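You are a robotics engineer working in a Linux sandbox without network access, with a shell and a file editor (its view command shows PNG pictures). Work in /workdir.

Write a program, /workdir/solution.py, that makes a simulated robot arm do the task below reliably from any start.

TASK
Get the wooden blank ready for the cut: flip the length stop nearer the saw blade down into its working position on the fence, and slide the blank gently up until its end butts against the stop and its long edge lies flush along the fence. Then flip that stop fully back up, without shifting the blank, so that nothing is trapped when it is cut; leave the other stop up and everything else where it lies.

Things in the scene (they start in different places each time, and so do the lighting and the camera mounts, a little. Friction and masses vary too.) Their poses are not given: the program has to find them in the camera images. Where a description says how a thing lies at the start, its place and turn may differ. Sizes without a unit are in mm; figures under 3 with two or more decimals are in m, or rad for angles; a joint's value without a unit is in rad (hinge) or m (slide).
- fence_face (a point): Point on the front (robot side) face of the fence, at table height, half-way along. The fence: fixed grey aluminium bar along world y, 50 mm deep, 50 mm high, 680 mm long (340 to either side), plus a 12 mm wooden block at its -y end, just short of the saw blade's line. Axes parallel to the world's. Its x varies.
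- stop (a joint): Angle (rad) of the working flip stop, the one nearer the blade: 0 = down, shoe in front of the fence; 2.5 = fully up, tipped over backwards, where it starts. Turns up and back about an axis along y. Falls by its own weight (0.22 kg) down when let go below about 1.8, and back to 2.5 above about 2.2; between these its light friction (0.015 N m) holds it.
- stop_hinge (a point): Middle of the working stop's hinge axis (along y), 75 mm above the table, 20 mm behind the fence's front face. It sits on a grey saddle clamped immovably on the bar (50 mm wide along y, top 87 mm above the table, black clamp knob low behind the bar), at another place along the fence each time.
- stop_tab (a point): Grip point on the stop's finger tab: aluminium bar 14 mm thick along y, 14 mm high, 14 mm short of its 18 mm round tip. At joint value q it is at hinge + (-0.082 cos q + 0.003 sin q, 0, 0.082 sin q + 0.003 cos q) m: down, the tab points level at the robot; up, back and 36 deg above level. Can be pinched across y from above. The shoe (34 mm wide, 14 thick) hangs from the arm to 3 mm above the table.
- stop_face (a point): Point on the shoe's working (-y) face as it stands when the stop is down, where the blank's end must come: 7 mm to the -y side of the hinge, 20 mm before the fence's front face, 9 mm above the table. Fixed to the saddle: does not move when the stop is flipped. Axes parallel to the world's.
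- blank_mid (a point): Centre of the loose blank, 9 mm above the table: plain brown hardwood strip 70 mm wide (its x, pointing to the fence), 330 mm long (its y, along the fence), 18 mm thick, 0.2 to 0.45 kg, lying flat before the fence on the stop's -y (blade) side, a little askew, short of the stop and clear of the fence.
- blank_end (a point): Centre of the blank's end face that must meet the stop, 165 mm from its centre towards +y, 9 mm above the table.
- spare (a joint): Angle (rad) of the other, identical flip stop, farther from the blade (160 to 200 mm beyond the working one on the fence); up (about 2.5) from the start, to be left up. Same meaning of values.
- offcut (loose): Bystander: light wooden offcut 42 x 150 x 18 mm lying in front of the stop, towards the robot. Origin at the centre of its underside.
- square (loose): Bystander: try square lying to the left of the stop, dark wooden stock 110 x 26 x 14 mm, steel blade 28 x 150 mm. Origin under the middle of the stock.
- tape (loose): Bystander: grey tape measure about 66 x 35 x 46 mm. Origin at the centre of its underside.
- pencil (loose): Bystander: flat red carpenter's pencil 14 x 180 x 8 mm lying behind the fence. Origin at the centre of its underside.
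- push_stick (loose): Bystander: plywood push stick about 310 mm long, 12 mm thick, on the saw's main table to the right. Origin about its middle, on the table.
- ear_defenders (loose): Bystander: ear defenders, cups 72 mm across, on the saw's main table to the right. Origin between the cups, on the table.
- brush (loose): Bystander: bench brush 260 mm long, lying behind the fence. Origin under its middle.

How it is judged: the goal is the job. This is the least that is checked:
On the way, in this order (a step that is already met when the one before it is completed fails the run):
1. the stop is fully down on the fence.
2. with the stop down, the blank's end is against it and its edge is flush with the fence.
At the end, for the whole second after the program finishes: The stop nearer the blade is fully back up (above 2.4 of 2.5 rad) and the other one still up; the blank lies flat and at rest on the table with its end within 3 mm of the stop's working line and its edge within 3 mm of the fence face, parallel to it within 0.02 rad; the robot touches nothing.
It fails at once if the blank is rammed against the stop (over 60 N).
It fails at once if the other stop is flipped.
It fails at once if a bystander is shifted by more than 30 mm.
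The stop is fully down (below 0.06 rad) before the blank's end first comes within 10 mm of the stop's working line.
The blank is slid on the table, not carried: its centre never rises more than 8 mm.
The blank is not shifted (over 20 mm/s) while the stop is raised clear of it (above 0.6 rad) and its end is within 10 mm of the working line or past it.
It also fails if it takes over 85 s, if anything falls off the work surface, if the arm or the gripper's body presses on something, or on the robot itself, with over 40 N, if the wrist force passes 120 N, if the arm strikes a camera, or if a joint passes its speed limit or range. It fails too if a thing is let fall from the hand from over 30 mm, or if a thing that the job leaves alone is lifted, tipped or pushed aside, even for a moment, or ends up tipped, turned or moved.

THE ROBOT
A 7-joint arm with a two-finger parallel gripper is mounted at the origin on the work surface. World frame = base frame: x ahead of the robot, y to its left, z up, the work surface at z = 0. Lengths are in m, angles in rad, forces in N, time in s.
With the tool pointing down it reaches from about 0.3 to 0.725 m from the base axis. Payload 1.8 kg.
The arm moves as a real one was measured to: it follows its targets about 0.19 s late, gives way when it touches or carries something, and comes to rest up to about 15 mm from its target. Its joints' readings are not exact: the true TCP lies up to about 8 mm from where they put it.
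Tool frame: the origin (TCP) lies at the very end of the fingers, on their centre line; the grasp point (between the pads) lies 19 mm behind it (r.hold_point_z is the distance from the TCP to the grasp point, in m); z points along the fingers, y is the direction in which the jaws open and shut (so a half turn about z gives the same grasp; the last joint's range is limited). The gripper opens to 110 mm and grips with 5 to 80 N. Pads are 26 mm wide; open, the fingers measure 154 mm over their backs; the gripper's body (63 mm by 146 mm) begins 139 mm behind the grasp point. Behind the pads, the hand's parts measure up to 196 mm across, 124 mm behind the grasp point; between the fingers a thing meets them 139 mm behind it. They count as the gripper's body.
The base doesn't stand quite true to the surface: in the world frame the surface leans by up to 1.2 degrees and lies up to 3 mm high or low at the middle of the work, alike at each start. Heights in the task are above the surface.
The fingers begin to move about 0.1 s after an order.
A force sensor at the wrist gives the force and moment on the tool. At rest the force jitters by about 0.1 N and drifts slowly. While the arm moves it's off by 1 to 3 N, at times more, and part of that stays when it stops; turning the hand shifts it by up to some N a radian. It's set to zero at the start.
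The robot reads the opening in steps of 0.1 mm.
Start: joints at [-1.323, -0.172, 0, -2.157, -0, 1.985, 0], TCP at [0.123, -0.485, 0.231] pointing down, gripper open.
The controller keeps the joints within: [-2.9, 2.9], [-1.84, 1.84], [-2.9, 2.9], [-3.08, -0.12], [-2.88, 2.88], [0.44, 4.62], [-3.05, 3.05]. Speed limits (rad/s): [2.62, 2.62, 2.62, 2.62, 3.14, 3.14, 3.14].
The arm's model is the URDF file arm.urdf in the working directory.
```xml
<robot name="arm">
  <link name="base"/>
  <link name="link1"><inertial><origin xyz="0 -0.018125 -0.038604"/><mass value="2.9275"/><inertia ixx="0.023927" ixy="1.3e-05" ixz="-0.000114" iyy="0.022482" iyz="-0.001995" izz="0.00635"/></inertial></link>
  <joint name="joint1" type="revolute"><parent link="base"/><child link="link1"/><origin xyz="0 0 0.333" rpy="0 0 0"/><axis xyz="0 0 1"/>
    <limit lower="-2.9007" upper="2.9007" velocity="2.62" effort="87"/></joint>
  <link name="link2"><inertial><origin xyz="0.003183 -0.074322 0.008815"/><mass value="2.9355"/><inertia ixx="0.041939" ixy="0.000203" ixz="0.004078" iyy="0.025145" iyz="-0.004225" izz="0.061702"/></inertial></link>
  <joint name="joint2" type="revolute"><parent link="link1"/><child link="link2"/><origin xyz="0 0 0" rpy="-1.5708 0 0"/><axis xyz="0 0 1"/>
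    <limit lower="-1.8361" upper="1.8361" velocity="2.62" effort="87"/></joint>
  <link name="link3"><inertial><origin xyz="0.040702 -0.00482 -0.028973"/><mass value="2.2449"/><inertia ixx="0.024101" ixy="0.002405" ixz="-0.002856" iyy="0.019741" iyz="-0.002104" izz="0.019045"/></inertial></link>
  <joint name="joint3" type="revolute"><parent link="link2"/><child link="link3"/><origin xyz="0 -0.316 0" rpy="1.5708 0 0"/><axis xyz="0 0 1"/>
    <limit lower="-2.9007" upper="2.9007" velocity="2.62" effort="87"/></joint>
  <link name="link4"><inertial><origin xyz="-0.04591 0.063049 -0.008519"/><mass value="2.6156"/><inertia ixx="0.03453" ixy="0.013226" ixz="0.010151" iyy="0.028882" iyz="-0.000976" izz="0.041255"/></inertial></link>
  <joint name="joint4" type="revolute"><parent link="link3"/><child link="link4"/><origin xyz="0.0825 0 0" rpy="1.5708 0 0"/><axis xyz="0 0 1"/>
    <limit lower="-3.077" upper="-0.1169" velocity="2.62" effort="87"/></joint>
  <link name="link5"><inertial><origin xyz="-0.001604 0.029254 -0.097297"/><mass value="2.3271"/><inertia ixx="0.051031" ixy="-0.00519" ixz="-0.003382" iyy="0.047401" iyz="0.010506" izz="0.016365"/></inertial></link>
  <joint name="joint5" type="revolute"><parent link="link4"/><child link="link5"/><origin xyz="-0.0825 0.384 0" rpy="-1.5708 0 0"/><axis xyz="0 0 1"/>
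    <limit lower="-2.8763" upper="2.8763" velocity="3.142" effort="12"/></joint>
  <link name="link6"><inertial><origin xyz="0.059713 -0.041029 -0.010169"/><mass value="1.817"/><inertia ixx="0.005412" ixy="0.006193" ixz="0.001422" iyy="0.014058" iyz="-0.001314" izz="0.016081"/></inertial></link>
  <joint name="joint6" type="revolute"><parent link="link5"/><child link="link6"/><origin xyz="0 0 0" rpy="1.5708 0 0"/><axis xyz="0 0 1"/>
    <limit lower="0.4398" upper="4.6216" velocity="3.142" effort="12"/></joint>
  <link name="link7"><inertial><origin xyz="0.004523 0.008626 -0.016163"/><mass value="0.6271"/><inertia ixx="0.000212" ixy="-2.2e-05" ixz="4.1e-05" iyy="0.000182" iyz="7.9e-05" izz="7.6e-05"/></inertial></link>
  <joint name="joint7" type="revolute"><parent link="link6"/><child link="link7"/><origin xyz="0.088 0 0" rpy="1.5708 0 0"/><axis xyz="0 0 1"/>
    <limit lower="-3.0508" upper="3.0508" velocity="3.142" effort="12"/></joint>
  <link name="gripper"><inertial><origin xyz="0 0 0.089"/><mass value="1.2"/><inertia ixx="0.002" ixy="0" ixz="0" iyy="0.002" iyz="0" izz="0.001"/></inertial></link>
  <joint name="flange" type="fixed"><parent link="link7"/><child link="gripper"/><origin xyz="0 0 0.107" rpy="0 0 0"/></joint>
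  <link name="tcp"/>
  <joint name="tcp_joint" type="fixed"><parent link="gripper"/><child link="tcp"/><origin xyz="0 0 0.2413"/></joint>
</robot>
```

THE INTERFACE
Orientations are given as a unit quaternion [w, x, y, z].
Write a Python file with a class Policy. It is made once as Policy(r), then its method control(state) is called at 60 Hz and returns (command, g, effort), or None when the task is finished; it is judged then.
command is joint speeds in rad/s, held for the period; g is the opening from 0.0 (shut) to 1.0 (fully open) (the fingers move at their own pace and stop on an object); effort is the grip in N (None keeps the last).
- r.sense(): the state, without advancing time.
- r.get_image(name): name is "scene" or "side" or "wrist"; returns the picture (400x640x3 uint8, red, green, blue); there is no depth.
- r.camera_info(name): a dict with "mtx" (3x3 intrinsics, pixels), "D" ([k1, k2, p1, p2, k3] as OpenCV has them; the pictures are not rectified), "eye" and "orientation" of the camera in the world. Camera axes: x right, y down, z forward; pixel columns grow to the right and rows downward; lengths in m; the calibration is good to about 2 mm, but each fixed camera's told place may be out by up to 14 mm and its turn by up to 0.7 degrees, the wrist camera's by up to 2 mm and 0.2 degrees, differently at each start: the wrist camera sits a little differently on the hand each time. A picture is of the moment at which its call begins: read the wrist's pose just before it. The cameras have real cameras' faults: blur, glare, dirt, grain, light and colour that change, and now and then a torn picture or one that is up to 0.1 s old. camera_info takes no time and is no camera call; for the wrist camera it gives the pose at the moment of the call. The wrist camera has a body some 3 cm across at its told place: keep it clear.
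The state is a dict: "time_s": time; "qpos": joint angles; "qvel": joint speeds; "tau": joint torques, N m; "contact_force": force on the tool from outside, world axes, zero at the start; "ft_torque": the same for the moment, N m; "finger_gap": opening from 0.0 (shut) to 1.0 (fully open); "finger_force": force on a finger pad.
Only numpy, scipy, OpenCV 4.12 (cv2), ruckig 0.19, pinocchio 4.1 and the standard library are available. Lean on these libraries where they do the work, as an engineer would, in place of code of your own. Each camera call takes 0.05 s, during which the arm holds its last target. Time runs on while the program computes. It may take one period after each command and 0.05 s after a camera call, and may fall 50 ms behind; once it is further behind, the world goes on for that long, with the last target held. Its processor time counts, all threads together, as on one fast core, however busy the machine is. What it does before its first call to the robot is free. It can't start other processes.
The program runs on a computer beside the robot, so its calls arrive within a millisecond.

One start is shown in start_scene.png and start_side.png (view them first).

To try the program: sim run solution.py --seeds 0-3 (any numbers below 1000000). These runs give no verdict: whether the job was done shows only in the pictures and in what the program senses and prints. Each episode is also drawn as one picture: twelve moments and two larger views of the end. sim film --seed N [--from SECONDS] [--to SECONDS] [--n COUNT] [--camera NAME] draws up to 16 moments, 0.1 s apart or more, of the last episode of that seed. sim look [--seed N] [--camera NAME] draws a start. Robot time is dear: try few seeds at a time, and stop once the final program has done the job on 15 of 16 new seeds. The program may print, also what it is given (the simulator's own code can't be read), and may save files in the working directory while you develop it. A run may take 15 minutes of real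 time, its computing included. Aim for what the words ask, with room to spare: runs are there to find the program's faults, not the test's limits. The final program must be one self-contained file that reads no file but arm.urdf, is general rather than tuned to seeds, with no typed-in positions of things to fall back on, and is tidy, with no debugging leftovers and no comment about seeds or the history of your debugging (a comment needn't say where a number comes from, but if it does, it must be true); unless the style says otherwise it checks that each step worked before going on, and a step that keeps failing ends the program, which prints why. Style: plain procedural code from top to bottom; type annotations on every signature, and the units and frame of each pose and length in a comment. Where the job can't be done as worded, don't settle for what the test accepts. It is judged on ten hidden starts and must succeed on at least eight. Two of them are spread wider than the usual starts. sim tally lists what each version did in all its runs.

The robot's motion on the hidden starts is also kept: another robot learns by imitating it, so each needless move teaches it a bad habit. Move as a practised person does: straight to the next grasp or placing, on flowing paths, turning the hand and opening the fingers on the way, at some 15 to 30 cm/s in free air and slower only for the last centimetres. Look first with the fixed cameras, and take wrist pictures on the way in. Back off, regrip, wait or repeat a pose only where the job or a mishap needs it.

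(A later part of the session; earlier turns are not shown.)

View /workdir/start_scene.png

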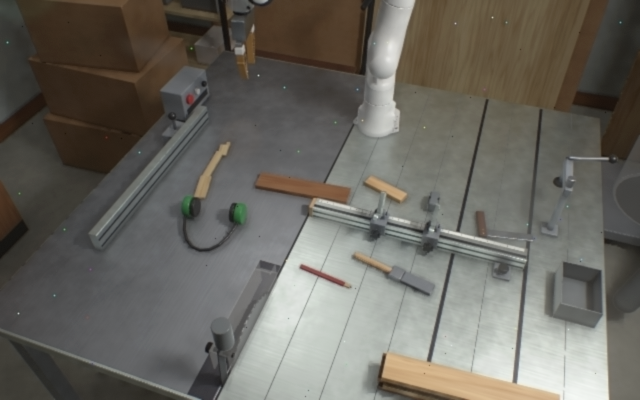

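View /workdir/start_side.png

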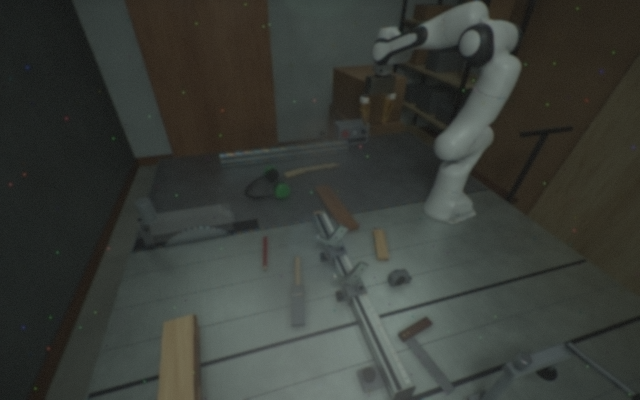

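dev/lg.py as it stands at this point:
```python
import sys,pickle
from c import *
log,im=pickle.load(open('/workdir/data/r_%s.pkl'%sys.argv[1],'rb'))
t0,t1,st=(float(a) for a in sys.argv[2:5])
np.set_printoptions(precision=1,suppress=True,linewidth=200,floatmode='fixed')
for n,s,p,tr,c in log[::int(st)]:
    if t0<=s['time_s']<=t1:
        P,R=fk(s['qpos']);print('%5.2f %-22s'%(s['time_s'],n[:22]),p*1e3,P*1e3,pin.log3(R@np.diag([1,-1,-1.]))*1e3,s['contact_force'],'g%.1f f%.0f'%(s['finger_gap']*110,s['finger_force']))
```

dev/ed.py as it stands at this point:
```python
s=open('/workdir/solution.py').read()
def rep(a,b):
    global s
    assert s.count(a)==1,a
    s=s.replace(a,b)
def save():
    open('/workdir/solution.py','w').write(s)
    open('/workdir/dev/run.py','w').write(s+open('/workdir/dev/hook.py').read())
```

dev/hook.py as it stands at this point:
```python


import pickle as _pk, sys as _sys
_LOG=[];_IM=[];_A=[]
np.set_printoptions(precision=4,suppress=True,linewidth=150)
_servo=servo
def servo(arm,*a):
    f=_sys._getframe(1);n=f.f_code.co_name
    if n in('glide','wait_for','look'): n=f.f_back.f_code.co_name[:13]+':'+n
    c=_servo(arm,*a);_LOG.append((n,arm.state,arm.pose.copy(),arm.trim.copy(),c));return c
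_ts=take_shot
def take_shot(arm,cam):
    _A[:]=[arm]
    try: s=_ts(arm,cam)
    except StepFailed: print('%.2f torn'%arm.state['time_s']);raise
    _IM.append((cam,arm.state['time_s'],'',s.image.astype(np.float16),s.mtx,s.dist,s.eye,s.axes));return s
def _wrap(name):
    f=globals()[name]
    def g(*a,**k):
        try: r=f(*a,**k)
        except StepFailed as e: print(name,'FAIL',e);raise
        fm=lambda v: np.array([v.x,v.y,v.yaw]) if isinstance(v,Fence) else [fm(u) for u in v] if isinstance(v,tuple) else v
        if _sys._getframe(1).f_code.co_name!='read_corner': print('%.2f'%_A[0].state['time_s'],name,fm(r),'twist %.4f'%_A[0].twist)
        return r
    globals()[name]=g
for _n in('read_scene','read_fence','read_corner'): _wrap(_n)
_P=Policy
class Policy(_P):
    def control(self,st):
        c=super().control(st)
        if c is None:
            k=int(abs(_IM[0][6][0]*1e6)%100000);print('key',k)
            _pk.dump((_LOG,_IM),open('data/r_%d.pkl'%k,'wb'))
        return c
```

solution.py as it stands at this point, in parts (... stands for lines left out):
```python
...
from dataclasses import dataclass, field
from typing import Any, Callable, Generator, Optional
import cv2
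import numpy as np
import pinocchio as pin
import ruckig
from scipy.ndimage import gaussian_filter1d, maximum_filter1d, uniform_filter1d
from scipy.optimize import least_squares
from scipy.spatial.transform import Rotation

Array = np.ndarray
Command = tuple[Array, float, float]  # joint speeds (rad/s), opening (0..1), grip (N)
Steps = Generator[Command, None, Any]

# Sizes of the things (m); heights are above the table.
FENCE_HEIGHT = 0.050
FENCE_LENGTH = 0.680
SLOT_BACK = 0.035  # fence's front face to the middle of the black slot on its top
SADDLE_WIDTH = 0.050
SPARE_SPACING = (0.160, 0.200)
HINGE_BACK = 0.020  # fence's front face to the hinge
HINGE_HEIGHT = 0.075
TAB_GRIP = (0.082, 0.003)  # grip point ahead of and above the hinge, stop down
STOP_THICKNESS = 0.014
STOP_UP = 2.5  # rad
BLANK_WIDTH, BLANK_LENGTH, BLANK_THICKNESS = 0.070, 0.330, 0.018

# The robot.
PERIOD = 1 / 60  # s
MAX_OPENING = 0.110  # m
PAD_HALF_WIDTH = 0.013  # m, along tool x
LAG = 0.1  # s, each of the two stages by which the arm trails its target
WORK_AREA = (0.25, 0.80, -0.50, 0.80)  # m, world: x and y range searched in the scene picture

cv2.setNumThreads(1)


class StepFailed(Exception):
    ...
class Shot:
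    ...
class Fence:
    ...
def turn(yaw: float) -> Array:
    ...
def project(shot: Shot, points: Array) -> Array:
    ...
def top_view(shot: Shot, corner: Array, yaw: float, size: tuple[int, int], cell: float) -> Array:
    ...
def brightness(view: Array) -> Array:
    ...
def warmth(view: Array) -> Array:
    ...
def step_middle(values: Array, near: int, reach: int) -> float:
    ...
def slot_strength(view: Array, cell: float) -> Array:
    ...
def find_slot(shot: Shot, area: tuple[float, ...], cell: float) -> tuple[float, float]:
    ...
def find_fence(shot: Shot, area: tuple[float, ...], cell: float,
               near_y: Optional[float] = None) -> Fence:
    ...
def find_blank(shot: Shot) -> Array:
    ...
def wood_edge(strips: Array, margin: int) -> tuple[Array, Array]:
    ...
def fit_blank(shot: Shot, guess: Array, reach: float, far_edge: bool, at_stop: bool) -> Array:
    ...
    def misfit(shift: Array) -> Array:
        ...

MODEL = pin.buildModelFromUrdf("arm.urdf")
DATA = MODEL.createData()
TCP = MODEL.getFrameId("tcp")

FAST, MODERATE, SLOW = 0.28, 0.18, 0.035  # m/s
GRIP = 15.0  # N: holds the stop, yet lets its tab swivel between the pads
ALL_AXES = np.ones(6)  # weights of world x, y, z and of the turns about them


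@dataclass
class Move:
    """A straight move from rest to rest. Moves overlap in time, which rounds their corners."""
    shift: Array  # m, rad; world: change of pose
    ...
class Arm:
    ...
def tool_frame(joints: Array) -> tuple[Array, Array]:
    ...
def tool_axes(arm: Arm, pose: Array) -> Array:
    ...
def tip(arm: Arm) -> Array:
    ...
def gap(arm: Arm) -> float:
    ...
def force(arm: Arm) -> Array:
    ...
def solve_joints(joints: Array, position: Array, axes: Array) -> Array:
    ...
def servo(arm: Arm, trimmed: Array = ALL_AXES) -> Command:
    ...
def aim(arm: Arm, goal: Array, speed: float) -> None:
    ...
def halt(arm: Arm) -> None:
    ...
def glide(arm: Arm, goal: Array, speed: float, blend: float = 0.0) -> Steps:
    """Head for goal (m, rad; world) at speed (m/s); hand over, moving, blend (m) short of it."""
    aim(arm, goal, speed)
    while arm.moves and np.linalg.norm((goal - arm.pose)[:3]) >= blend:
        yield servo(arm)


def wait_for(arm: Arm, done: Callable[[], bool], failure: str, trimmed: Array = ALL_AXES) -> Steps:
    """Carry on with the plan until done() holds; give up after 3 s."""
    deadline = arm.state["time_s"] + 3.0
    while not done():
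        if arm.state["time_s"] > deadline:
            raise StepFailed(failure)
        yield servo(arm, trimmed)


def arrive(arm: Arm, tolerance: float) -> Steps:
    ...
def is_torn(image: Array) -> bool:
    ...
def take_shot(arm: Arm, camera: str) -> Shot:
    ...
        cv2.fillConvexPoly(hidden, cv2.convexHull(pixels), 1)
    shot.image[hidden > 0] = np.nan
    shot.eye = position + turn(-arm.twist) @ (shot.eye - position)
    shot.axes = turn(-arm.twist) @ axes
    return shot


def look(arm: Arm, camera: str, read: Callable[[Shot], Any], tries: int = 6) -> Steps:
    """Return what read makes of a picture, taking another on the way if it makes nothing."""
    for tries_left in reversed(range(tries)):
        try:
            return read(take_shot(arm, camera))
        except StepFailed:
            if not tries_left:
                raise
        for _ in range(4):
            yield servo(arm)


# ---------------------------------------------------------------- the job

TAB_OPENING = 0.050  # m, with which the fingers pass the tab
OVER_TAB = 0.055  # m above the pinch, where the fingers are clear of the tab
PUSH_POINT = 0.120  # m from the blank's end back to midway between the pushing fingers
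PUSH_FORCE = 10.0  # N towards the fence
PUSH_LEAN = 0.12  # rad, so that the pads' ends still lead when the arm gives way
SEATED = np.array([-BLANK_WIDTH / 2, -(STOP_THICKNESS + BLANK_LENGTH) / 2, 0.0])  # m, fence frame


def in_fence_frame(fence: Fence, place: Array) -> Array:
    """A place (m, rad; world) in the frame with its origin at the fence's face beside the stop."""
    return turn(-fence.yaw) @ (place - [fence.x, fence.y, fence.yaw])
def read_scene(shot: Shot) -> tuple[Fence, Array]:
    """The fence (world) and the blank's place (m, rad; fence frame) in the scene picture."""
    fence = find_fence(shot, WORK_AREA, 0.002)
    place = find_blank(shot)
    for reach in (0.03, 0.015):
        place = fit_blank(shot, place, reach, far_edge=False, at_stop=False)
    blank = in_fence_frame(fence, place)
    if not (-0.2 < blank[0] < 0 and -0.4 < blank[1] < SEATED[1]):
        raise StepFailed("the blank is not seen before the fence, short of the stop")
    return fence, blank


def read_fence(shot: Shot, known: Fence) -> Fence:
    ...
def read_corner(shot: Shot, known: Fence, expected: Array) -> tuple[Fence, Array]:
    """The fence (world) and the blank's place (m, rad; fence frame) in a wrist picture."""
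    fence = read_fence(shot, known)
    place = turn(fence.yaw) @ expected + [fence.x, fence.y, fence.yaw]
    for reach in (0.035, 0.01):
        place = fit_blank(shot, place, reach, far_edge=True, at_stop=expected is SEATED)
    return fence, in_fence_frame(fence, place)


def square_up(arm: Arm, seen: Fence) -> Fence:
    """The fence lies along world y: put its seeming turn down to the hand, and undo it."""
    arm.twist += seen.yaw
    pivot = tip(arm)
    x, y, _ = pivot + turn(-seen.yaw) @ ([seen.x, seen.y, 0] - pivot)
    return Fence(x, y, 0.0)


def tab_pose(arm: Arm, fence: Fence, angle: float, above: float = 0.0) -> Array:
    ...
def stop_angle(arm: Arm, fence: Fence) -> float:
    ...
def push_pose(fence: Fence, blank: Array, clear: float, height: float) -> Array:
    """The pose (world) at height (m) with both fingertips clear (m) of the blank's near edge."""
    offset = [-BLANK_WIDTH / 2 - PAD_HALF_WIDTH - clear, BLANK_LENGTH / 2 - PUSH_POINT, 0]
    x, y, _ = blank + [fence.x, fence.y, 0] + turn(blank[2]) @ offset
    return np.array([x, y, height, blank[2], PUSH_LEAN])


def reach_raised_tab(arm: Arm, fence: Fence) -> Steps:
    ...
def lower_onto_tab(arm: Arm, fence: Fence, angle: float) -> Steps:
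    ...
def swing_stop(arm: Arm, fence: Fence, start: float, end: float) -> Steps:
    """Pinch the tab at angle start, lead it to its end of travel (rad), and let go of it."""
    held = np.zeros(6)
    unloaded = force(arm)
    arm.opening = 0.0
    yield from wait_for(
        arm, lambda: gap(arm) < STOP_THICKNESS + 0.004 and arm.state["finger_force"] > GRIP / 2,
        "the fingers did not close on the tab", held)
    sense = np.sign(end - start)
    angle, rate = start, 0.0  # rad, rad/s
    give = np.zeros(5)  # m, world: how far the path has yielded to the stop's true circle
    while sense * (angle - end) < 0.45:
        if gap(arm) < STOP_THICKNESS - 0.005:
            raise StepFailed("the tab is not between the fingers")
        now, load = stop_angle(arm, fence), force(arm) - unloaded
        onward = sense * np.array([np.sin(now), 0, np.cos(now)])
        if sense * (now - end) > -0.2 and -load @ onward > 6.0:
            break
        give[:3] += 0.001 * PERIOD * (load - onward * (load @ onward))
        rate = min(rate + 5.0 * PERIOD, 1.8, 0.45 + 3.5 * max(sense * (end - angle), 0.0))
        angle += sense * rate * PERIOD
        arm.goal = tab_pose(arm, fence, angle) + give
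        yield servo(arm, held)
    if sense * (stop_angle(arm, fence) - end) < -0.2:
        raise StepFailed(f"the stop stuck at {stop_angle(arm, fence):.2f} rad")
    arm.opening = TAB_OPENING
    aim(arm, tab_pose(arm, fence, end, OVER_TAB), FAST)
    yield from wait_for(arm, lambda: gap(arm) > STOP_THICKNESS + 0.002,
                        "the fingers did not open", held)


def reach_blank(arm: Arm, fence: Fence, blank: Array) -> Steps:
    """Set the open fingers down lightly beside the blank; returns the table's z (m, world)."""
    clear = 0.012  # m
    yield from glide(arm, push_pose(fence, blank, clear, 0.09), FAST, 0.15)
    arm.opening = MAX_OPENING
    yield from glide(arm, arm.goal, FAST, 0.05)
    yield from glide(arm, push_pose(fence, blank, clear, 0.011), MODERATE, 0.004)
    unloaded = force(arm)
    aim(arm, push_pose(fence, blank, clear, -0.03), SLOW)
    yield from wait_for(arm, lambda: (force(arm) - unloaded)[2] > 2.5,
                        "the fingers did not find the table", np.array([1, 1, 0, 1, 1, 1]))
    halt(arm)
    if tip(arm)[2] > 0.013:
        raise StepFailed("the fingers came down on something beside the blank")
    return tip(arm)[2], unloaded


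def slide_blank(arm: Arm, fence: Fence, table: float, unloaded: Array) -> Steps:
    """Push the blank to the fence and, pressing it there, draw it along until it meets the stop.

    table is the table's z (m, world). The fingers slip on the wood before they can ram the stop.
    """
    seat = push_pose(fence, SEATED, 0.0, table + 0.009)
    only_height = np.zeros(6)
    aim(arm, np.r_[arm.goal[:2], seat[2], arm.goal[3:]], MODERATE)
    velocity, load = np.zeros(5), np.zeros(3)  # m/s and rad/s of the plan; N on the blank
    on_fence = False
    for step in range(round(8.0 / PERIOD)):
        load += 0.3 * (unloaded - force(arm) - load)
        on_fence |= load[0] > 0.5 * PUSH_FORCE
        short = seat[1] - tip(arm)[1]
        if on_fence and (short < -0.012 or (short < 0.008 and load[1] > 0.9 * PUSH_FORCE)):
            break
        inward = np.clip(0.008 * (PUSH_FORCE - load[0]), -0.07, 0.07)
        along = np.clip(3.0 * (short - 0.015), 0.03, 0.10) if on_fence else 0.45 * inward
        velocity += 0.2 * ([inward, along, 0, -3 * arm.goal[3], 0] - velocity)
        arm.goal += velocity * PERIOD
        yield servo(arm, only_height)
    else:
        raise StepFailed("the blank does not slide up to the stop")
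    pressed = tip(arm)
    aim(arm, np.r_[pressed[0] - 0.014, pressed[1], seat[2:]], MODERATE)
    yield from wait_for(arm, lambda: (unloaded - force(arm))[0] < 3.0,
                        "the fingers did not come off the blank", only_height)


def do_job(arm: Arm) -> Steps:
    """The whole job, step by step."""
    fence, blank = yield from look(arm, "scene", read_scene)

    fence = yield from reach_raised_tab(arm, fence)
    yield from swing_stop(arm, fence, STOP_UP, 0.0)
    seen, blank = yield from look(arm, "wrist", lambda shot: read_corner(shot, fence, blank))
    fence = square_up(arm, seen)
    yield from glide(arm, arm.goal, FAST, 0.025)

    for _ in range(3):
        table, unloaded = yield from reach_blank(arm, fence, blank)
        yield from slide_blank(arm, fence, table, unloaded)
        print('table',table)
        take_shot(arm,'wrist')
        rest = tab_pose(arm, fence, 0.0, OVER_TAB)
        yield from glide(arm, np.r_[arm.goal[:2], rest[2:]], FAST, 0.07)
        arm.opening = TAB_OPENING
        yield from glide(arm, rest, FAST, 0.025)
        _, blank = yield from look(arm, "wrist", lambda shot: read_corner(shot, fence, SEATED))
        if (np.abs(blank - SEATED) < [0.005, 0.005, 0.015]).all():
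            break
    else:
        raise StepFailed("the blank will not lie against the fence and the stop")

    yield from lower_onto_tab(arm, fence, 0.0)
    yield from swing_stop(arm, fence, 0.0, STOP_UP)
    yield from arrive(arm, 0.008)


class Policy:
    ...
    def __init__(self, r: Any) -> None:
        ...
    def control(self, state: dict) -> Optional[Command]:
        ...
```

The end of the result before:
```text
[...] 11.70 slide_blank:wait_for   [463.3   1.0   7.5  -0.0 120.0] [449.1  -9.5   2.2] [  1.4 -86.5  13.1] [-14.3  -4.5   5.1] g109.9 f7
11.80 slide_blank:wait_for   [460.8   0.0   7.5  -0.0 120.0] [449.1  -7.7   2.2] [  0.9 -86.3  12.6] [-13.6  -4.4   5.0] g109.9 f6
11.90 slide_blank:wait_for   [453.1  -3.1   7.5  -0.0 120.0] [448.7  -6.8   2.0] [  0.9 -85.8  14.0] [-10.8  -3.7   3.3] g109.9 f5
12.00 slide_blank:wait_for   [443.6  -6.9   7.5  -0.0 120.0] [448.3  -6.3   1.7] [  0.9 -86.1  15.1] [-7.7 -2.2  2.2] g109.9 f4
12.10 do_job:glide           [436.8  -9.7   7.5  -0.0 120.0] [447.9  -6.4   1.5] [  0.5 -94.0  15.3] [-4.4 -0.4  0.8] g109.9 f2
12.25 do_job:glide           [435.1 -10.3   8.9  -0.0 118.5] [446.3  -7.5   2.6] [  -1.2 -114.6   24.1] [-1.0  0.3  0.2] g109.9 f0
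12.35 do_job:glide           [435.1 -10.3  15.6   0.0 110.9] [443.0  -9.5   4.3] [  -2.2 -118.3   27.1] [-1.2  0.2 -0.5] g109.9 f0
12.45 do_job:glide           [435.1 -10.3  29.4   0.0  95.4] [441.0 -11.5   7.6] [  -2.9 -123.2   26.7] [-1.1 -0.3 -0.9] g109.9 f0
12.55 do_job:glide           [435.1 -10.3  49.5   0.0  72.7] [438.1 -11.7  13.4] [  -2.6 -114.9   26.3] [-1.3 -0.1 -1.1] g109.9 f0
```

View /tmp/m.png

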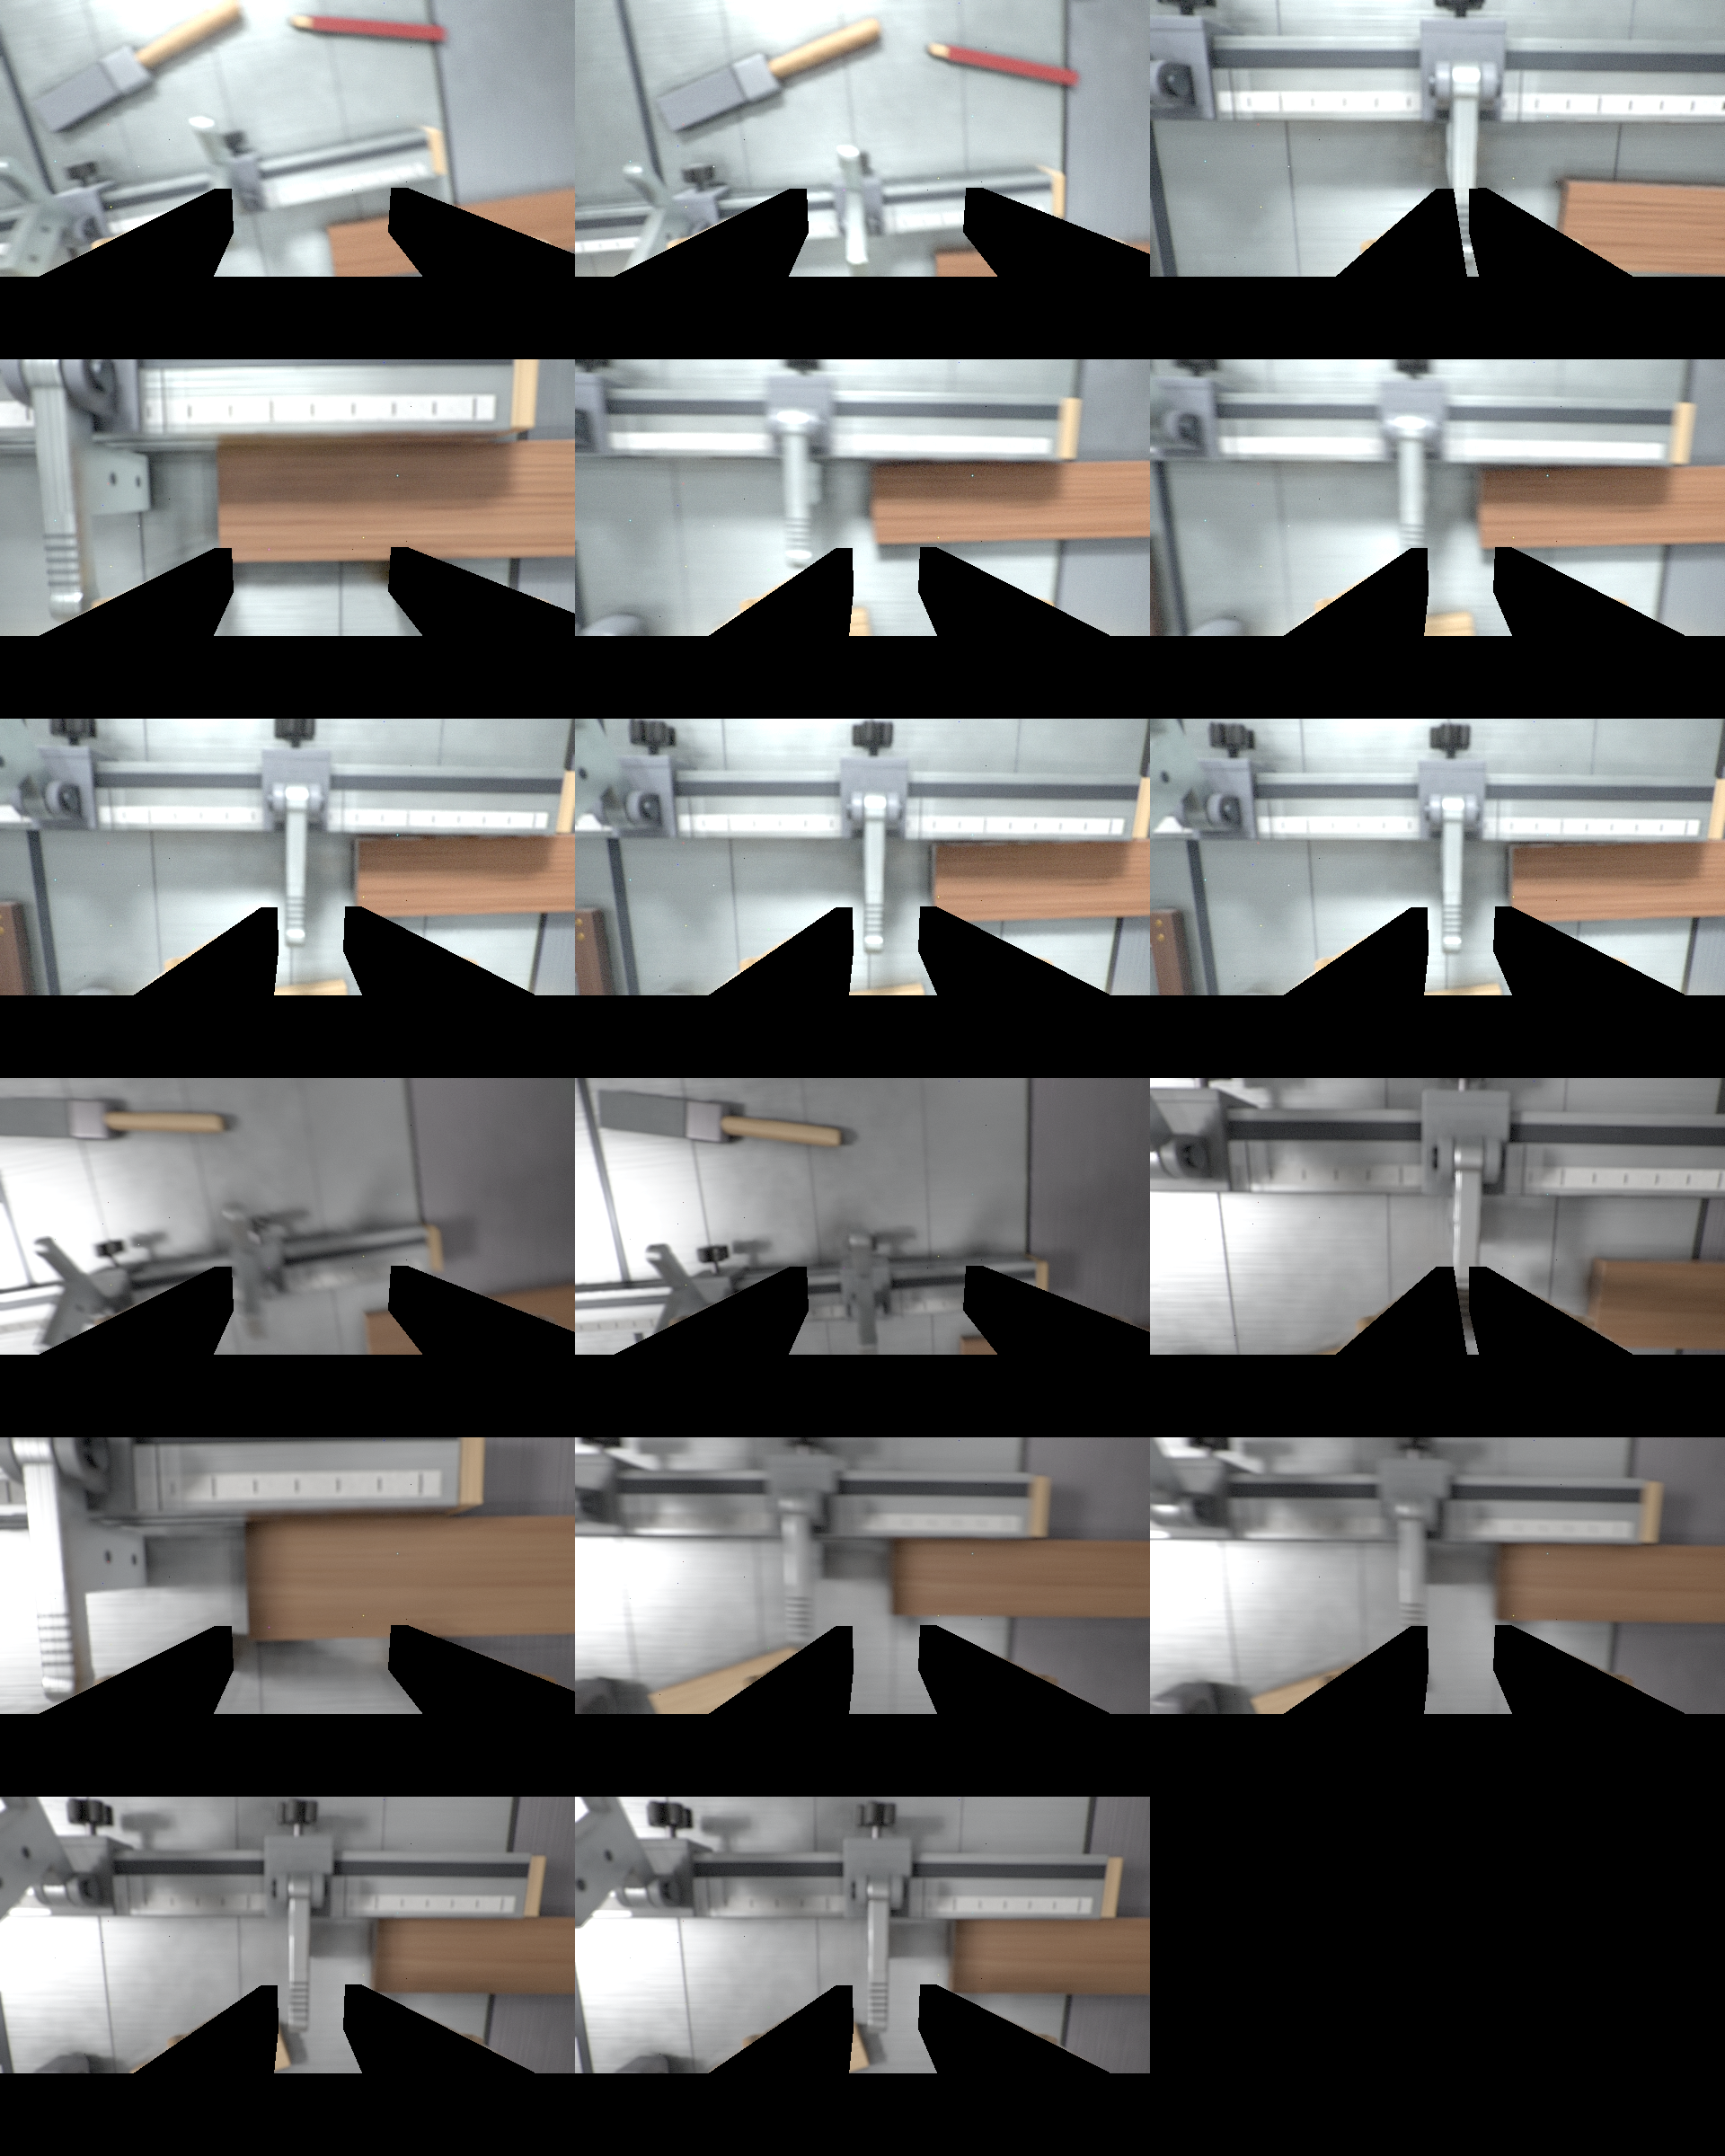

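```bash
cd /workdir; cat > dev/z2.py <<'E'
import sys,pickle,os
sys.path.insert(0,'/workdir')
from solution import *
np.set_printoptions(precision=4,suppress=True)
for k,fx,fy,yw in (('32958',.6127,.1581,-.0021),('31522',.572,.2287,.0021),('22410',.5585,.1574,.0011),('34789',.5311,.1041,-.0038)):
    log,im=pickle.load(open('data/r_%s.pkl'%k,'rb'))
    for i in im:
        if i[6][2]<.24:
            sh=Shot(i[3].astype(np.float32),*i[4:])
            for fe in (False,True):
                p=SEATED+[fx,fy,0]
                for r in(.06,.01): p=fit_blank(sh,p,r,fe,True)
                print(k,fe,p-SEATED-[fx,fy,0],end=' ')
            print()
E
python3 dev/z2.py; cd dev; python3 lg.py 31522 15.8 18 5;  python3 lg.py 32958 9.8 13 6
```

```text
32958 False [-0.0025 -0.0046  0.0032] 32958 True [-0.0004 -0.005  -0.0173] 
32958 False [-0.0023  0.0004  0.0033] 32958 True [ 0.0002  0.0001 -0.014 ] 
31522 False [-0.0021 -0.0332  0.0033] 31522 True [ 0.     -0.0335 -0.0188] 
31522 False [-0.0022  0.0003  0.0034] 31522 True [ 0.0008 -0.     -0.0153] 
22410 False [-0.0022 -0.0448  0.0037] 22410 True [-0.0013 -0.0451 -0.0272] 
34789 False [-0.0026 -0.0647  0.0047] 34789 True [-0.0024 -0.065  -0.0194] 
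15.80 slide_blank            [515.3  88.8  10.3  -0.0 120.0] [488.1  74.3   4.8] [ -6.9 -88.5  35.4] [-10.7  -4.9   3.4] g109.9 f7
15.88 slide_blank            [514.9  91.8  10.3  -0.0 120.0] [488.2  75.2   4.8] [ -7.8 -82.6  35.0] [-12.3  -6.1   5.0] g109.9 f7
15.97 slide_blank            [513.1  94.6  10.3  -0.0 120.0] [488.3  76.6   4.7] [ -8.9 -78.5  34.9] [-13.5  -5.9   5.0] g109.9 f8
16.05 slide_blank            [510.5  97.2  10.3  -0.0 120.0] [488.3  78.8   4.6] [ -9.9 -77.4  35.0] [-14.0  -6.5   5.3] g109.9 f8
16.13 slide_blank            [507.4  99.8  10.3  -0.0 120.0] [488.1  81.9   4.6] [-10.5 -77.9  35.0] [-11.2  -5.4   3.4] g109.9 f7
16.22 slide_blank            [505.0 102.3  10.3  -0.0 120.0] [487.9  86.2   4.6] [-10.1 -78.5  35.3] [-8.8 -4.2  1.7] g109.9 f6
16.30 slide_blank            [503.7 104.8  10.3  -0.0 120.0] [487.8  91.0   4.7] [ -9.4 -79.1  35.6] [-6.6 -3.5 -0.1] g109.9 f4
16.38 slide_blank            [503.8 107.3  10.3  -0.0 120.0] [487.7  95.3   4.7] [ -8.6 -80.7  35.8] [-6.0 -2.6 -0.1] g109.9 f4
16.47 slide_blank            [504.8 109.8  10.3  -0.0 120.0] [487.7  98.4   4.8] [ -8.3 -82.6  35.9] [-5.7 -2.5 -0.4] g109.9 f4
16.55 slide_blank            [506.4 112.3  10.3  -0.0 120.0] [487.7 100.5   4.8] [ -8.3 -83.8  35.8] [-5.0 -3.1 -0.6] g109.9 f4
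16.63 slide_blank            [508.4 114.8  10.3  -0.0 120.0] [487.8 101.9   4.8] [ -8.4 -84.5  35.7] [-5.2 -3.1 -0.6] g109.9 f4
16.72 slide_blank            [510.4 117.3  10.3  -0.0 120.0] [488.0 103.4   4.8] [ -8.6 -84.8  35.5] [-7.8 -3.9  1.5] g109.9 f5
16.80 slide_blank            [511.5 119.8  10.3  -0.0 120.0] [488.1 104.9   4.8] [ -8.9 -85.3  35.3] [-9.4 -4.6  2.8] g109.9 f6
16.88 slide_blank            [511.6 122.3  10.3  -0.0 120.0] [488.2 106.7   4.8] [ -9.0 -85.8  35.2] [-11.4  -5.0   4.3] g109.9 f7
16.97 slide_blank            [510.7 124.8  10.3  -0.0 120.0] [488.2 108.3   4.4] [ -9.6 -85.4  35.1] [-11.0  -5.9   3.1] g109.9 f7
17.05 slide_blank            [509.4 127.3  10.3  -0.0 120.0] [488.3 109.9   3.7] [-10.4 -84.2  35.1] [-10.5  -6.0   3.1] g109.9 f7
17.13 slide_blank            [508.0 129.8  10.3  -0.0 120.0] [488.2 111.7   3.2] [-11.3 -83.2  35.0] [-10.9  -7.5   3.4] g109.9 f8
17.22 slide_blank            [506.5 132.3  10.3  -0.0 120.0] [488.2 113.4   3.2] [-12.0 -83.3  34.9] [-9.8 -7.5  2.8] g109.9 f8
17.30 slide_blank:wait_for   [506.0 132.1  10.3  -0.0 120.0] [488.1 115.6   3.4] [-12.2 -84.2  35.0] [-8.7 -6.2  1.4] g109.9 f6
17.38 slide_blank:wait_for   [503.1 130.4  10.3  -0.0 120.0] [488.0 119.0   3.7] [-11.7 -85.3  35.3] [-7.5 -5.3  0.9] g109.9 f5
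17.47 slide_blank:wait_for   [496.5 126.6  10.3  -0.0 120.0] [487.9 122.0   3.9] [-11.0 -86.0  35.8] [-5.7 -4.4 -0.2] g109.9 f4
17.55 slide_blank:wait_for   [488.0 121.7  10.3  -0.0 120.0] [487.7 123.4   4.0] [-10.7 -86.3  36.3] [-4.1 -2.8  0.1] g109.9 f3
17.63 slide_blank:wait_for   [480.2 117.2  10.3  -0.0 120.0] [487.5 123.3   3.8] [-10.6 -86.7  36.3] [-3.5 -2.4  1.5] g109.9 f3
17.77 do_job:glide           [475.5 114.5  10.3  -0.0 120.0] [486.9 122.9   4.0] [  -5.7 -101.1   35.3] [ 1.8 -0.0 -0.4] g109.9 f1
17.85 do_job:glide           [474.2 113.8  11.6  -0.0 118.5] [486.4 121.8   5.1] [  -1.3 -115.0   33.0] [ 2.4 -0.5  0.2] g109.9 f0
17.93 do_job:glide           [474.2 113.7  16.8   0.0 112.5] [483.5 118.9   6.5] [  -0.5 -118.7   29.0] [ 2.1 -0.2 -0.1] g109.9 f0
 9.85 slide_blank            [482.9 -58.6  -7.8  -3.5 120.0] [479.6 -60.1  -0.8] [  -2.2 -124.0   24.6] [-5.0  2.3 11.1] g109.9 f6
 9.95 slide_blank            [487.5 -56.5  -0.9  -2.5 120.0] [479.6 -59.9  -0.8] [  -2.0 -124.2   24.9] [-5.5  0.7 10.9] g109.9 f5
10.05 slide_blank            [492.2 -54.4   5.9  -1.7 120.0] [480.7 -59.6  -0.2] [  -2.1 -125.8   25.6] [-3.8  0.3  5.5] g109.9 f3
10.15 slide_blank            [497.8 -51.9   8.5  -1.1 120.0] [486.0 -58.2   1.9] [  -2.4 -132.1   29.7] [-1.2  1.0 -0.4] g109.9 f0
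10.25 slide_blank            [504.4 -48.9   8.5  -0.7 120.0] [493.2 -55.4   4.8] [  -1.5 -136.0   34.5] [-0.8  0.4 -0.1] g109.9 f0
10.35 slide_blank            [511.3 -45.8   8.5  -0.5 120.0] [499.2 -52.5   7.6] [   1.0 -133.9   34.1] [-1.0  1.0 -0.3] g109.9 f0
10.45 slide_blank            [518.3 -42.7   8.5  -0.3 120.0] [505.6 -49.7   9.8] [   3.0 -134.1   31.9] [-1.1  0.9  0.1] g109.9 f0
10.55 slide_blank            [525.3 -39.5   8.5  -0.2 120.0] [512.2 -46.6  10.8] [   4.1 -136.0   30.8] [-0.8  1.0  0.0] g109.9 f0
10.65 slide_blank            [532.3 -36.4   8.5  -0.1 120.0] [518.7 -43.3  10.6] [   4.2 -136.5   31.3] [-0.7  1.1 -0.1] g109.9 f0
10.75 slide_blank            [539.3 -33.2   8.5  -0.1 120.0] [525.2 -39.9  10.1] [   4.3 -135.2   31.8] [-1.3  1.0  0.4] g109.9 f1
10.85 slide_blank            [546.2 -30.1   8.5  -0.0 120.0] [529.6 -36.9   9.0] [   4.7 -127.5   32.6] [-5.6 -0.3  1.8] g109.9 f2
10.95 slide_blank            [551.8 -26.8   8.5  -0.0 120.0] [529.9 -35.5   7.5] [   4.9 -112.9   32.7] [-8.0 -1.4  3.6] g109.9 f4
11.05 slide_blank            [555.4 -19.1   8.5  -0.0 120.0] [530.1 -34.7   6.7] [   4.2 -101.8   32.5] [-11.6  -2.6   5.0] g109.9 f6
11.15 slide_blank            [556.4  -9.8   8.5  -0.0 120.0] [530.3 -33.6   6.1] [  2.1 -93.1  32.2] [-14.0  -4.4   4.7] g109.9 f7
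11.25 slide_blank            [555.3   0.1   8.5  -0.0 120.0] [530.4 -29.6   5.1] [ -0.4 -86.5  32.4] [-15.8  -5.5   5.1] g109.9 f8
11.35 slide_blank            [552.7  10.0   8.5  -0.0 120.0] [530.5 -21.1   3.8] [ -1.9 -82.9  32.7] [-15.9  -5.2   4.0] g109.9 f8
11.45 slide_blank            [549.6  19.7   8.5  -0.0 120.0] [530.4  -9.0   2.9] [ -1.7 -81.3  33.0] [-13.7  -3.9   4.4] g109.9 f7
11.55 slide_blank            [547.1  27.0   8.5  -0.0 120.0] [530.5   3.8   2.9] [ -1.1 -81.2  33.1] [-14.1  -3.8   5.6] g109.9 f7
11.65 slide_blank            [544.9  31.5   8.5  -0.0 120.0] [530.3  14.2   2.9] [ -0.7 -81.3  33.1] [-11.6  -3.0   4.1] g109.9 f6
11.75 slide_blank            [544.0  34.9   8.5  -0.0 120.0] [530.2  21.8   3.0] [  0.1 -81.7  33.1] [-9.3 -1.5  3.1] g109.9 f5
11.85 slide_blank            [544.6  38.0   8.5  -0.0 120.0] [530.2  26.6   3.0] [  0.5 -82.3  33.0] [-8.9 -2.2  2.5] g109.9 f4
11.95 slide_blank            [546.0  41.0   8.5  -0.0 120.0] [530.2  29.5   3.1] [  0.2 -82.8  32.9] [-8.8 -2.0  2.4] g109.9 f4
12.05 slide_blank            [547.8  44.0   8.5  -0.0 120.0] [530.2  31.9   3.1] [ -0.1 -83.3  32.8] [-8.5 -2.1  1.4] g109.9 f4
12.15 slide_blank            [549.9  47.1   8.5  -0.0 120.0] [530.2  35.0   3.2] [ -0.2 -83.9  32.8] [-8.1 -1.5  0.5] g109.9 f4
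12.25 slide_blank            [552.3  50.1   8.5  -0.0 120.0] [530.2  38.7   3.3] [  0.1 -84.6  32.9] [-7.7 -1.4 -1.0] g109.9 f4
12.35 slide_blank            [554.7  53.1   8.5  -0.0 120.0] [530.5  42.4   3.3] [  0.2 -85.0  33.1] [-11.2  -2.3   2.4] g109.9 f6
12.45 slide_blank:wait_for   [555.1  54.0   8.5  -0.0 120.0] [530.7  44.3   3.4] [ -0.5 -85.4  32.9] [-13.3  -3.3   3.3] g109.9 f7
12.55 slide_blank:wait_for   [551.6  53.0   8.5  -0.0 120.0] [530.7  44.9   3.4] [ -1.2 -85.4  32.8] [-14.3  -4.0   3.9] g109.9 f7
12.65 slide_blank:wait_for   [542.2  50.5   8.5  -0.0 120.0] [530.7  44.9   3.3] [ -1.2 -85.3  32.8] [-14.3  -3.9   4.0] g109.9 f7
12.75 slide_blank:wait_for   [530.3  47.2   8.5  -0.0 120.0] [530.5  44.9   3.2] [ -1.3 -84.9  32.8] [-11.7  -2.9   4.2] g109.9 f6
12.85 slide_blank:wait_for   [520.7  44.6   8.5  -0.0 120.0] [530.0  45.0   2.9] [ -1.2 -85.5  33.0] [-7.0 -0.9  2.9] g109.9 f4
13.00 do_job:glide           [516.9  43.6   8.6  -0.0 120.0] [529.2  45.1   2.8] [   0.9 -107.0   33.3] [-0.8  1.0 -0.5] g109.9 f0
```

```bash
cd /workdir/dev; python3 - <<'E'
import ed
from ed import rep,save
rep("SLOT_BACK = 0.035","SLOT_BACK = 0.037")
rep("PAD_HALF_WIDTH = 0.013  # m, along tool x","TIP_HALF_WIDTH = 0.012  # m, along tool x")
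rep("PAD_HALF_WIDTH -","TIP_HALF_WIDTH -")
rep("FENCE_LENGTH = 0.680\n","")
rep("at_stop=expected is SEATED","at_stop=False")
rep('''def square_up(''','''def read_seating(shot: Shot, fence: Fence) -> Array:
    """The blank's place (m, rad; fence frame) in a wrist picture taken from beside it."""
    place = SEATED + [fence.x, fence.y, 0]
    for reach in (0.08, 0.01):
        place = fit_blank(shot, place, reach, far_edge=False, at_stop=True)
    return in_fence_frame(fence, place)


def square_up(''')
rep('''PUSH_FORCE = 10.0  # N towards the fence
''','''PUSH_HEIGHT = 0.008  # m, of the fingertips above the table
PRESS = np.array([0.028, 0, 0.008, 0, 0])  # m, world: the soft arm then bears level with some 14 N
''')
s=ed.s
i=s.index('def reach_blank');j=s.index('class Policy')
ed.s=s[:i]+'''def reach_blank(arm: Arm, fence: Fence, blank: Array) -> Steps:
    """Open the fingers and bring them down beside the blank's near edge."""
    yield from glide(arm, push_pose(fence, blank, PUSH_CLEAR, 0.085), FAST, 0.15)
    arm.opening = MAX_OPENING
    yield from glide(arm, arm.goal, FAST, 0.06)
    aim(arm, push_pose(fence, blank, PUSH_CLEAR, PUSH_HEIGHT), MODERATE)
    yield from wait_for(arm, lambda: tip(arm)[2] < BLANK_THICKNESS,
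                        "the fingers came down on something beside the blank")


def slide_blank(arm: Arm, fence: Fence) -> Steps:
    """Push the blank to the fence and, pressing it there, draw it along until it meets the stop.

    The fingers slip on the wood long before they could ram the stop.
    """
    seat = push_pose(fence, SEATED, 0.0, PUSH_HEIGHT)
    unloaded = force(arm)
    flush = seat.copy()
    flush[1] = arm.goal[1] + PUSH_SLANT * (seat[0] - arm.goal[0])
    yield from glide(arm, flush, 0.08, 0.006)
    aim(arm, flush + PRESS, 0.08)
    yield from wait_for(arm, lambda: (unloaded - force(arm))[0] > 8.0,
                        "the blank did not come up against the fence", NO_AXES)

    aim(arm, seat + PRESS, 0.10)
    yield from wait_for(arm, lambda: abs(seat[1] - arm.pose[1]) < 0.004,
                        "the blank does not slide", NO_AXES)
    aim(arm, seat + PRESS + [0, 0.05, 0, 0, 0], SLOW)
    yield from wait_for(arm, lambda: tip(arm)[1] > seat[1] - 0.012,
                        "the blank does not slide", NO_AXES)
    blank = yield from look(arm, "wrist", lambda shot: read_seating(shot, fence), NO_AXES)
    home = min(tip(arm)[1] + SEATED[1] - blank[1] + 0.003, seat[1] + 0.018)
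    print('slip', tip(arm)[1] + SEATED[1] - blank[1]-seat[1])
    while arm.moves and tip(arm)[1] < home:
        yield servo(arm, NO_AXES)
    halt(arm)

    aim(arm, np.r_[seat[0] - PUSH_CLEAR, tip(arm)[1], seat[2:]], MODERATE)
    yield from wait_for(arm, lambda: (unloaded - force(arm))[0] < 3.0,
                        "the fingers did not come off the blank", NO_AXES)


def do_job(arm: Arm) -> Steps:
    """The whole job, step by step."""
    fence, blank = yield from look(arm, "scene", read_scene)

    fence = yield from reach_raised_tab(arm, fence)
    yield from swing_stop(arm, fence, STOP_UP, 0.0)
    seen, blank = yield from look(arm, "wrist", lambda shot: read_corner(shot, fence, blank))
    fence = square_up(arm, seen)
    yield from glide(arm, arm.goal, FAST, 0.025)

    yield from reach_blank(arm, fence, blank)
    for _ in range(4):
        yield from slide_blank(arm, fence)
        blank = yield from look(arm, "wrist", lambda shot: read_seating(shot, fence))
        if (np.abs(blank - SEATED) < [0.0025, 0.0025, 0.015]).all():
            break
        yield from glide(arm, push_pose(fence, blank, PUSH_CLEAR, PUSH_HEIGHT), MODERATE)
    else:
        raise StepFailed("the blank will not lie against the fence and the stop")

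    over_tab = tab_pose(arm, fence, 0.0, OVER_TAB)
    yield from glide(arm, np.r_[arm.goal[:2], over_tab[2:]], FAST, 0.07)
    arm.opening = TAB_OPENING
    yield from glide(arm, over_tab, FAST, 0.015)
    yield from lower_onto_tab(arm, fence, 0.0)
    yield from swing_stop(arm, fence, 0.0, STOP_UP)
    yield from arrive(arm, 0.008)


'''+s[j:]
rep("PUSH_HEIGHT = ","PUSH_CLEAR = 0.012  # m between the fingers and the blank before the push\nPUSH_SLANT = 0.3  # m towards the stop for each m towards the fence; within the fingers' friction\nPUSH_HEIGHT = ")
rep("BLANK_LENGTH / 2 - PUSH_POINT, 0]","\n              BLANK_LENGTH / 2 - PUSH_POINT - PUSH_SLANT * clear, 0]")
rep("clear, \n","clear,\n")
rep("ALL_AXES = np.ones(6)","ALL_AXES, NO_AXES = np.ones(6), np.zeros(6)")
rep("tries: int = 6) -> Steps","trimmed: Array = ALL_AXES) -> Steps")
rep("reversed(range(tries))","reversed(range(8))")
rep('''        for _ in range(4):
            yield servo(arm)''','''        for _ in range(4):
            yield servo(arm, trimmed)''')
rep("    held = np.zeros(6)\n","")
ed.s=ed.s.replace(", held)",", NO_AXES)")
h=open('hook.py').read().replace("'read_corner'): _wrap","'read_corner','read_seating'): _wrap");open('hook.py','w').write(h)
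save()
E
cd ..; sim run dev/run.py --seeds 1,3,5
```

```text
seed 1: ran (16.08 s)
  peaks (forces smoothed over 0.04 s; joint_speed as a share of its limit): {'wrist_N': 20.0, 'joint_speed': 0.31}
  printed:
    0.00 read_scene [array([0.5672, 0.1608, 0.0197]), array([-0.0893, -0.2465, -0.0482])] twist 0.0000
    3.10 torn
    3.22 read_fence [0.5554 0.1542 0.0341] twist 0.0000
    3.47 read_fence [ 0.5569  0.1551 -0.0028] twist 0.0341
    6.90 read_corner [array([0.5565, 0.1576, 0.001 ]), array([-0.0919, -0.2519, -0.042 ])] twist 0.0314
    11.23 torn
    11.35 torn
    11.47 read_seating [-0.0364 -0.1283  0.0004] twist 0.0324
    slip -0.04044342105173743
    11.47 read_seating [-0.0364 -0.1293  0.0012] twist 0.0324
    13.23 torn
    13.35 torn
    13.47 read_seating [-0.0458 -0.1341 -0.0898] twist 0.0324
    slip -0.026940200238100592
    13.92 torn
    read_seating FAIL the blank's outline is not in the picture
    read_seating FAIL the blank's outline is not in the picture
    read_seating FAIL the blank's outline is not in the picture
    read_seating FAIL the blank's outline is not in the picture
    read_seating FAIL the blank's outline is not in the picture
    read_seating FAIL the blank's outline is not in the picture
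    read_seating FAIL the blank's outline is not in the picture
    Stopped: the blank's outline is not in the picture.
    key 22410
seed 3: ran (17.48 s)
  peaks (forces smoothed over 0.04 s; joint_speed as a share of its limit): {'wrist_N': 26.66, 'joint_speed': 0.28}
  printed:
    0.00 read_scene [array([0.5343, 0.1043, 0.0131]), array([-0.0894, -0.2793, -0.0313])] twist 0.0000
    2.88 read_fence [0.527  0.1016 0.0302] twist 0.0000
    3.13 torn
    3.25 read_fence [0.529  0.1016 0.0038] twist 0.0302
    6.75 read_corner [array([ 0.5291,  0.1041, -0.0039]), array([-0.087 , -0.2757, -0.0005])] twist 0.0340
    11.18 read_seating [-0.0361 -0.1245  0.0114] twist 0.0301
    slip -0.05885078556932012
    11.18 read_seating [-0.036  -0.126   0.0119] twist 0.0301
    13.03 torn
    13.15 read_seating [-0.0507 -0.138  -0.1204] twist 0.0301
    slip -0.016274445939231066
    13.48 read_seating [-0.0482 -0.1312 -0.1161] twist 0.0301
    15.32 torn
    read_seating FAIL the blank's outline is not in the picture
    read_seating FAIL the blank's outline is not in the picture
    read_seating FAIL the blank's outline is not in the picture
    read_seating FAIL the blank's outline is not in the picture
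    read_seating FAIL the blank's outline is not in the picture
    read_seating FAIL the blank's outline is not in the picture
    read_seating FAIL the blank's outline is not in the picture
    Stopped: the blank's outline is not in the picture.
    key 34789
seed 5: ran (13.55 s)
  peaks (forces smoothed over 0.04 s; joint_speed as a share of its limit): {'wrist_N': 12.96, 'joint_speed': 0.27}
  printed:
    0.00 read_scene [array([0.5728, 0.0251, 0.0146]), array([-0.0683, -0.2611, -0.0403])] twist 0.0000
    2.77 torn
    2.88 read_fence [0.5818 0.0302 0.0276] twist 0.0000
    3.13 read_fence [0.5834 0.0318 0.0014] twist 0.0276
    6.62 read_corner [array([0.5826, 0.0358, 0.0005]), array([-0.0652, -0.2568, -0.0153])] twist 0.0291
    Stopped: the blank did not come up against the fence.
    key 26374
seed 1 drawn, picture: /workdir/pics/film_17_1.png
seed 3 drawn, picture: /workdir/pics/film_17_3.png
seed 5 drawn, picture: /workdir/pics/film_17_5.png
3 run
```

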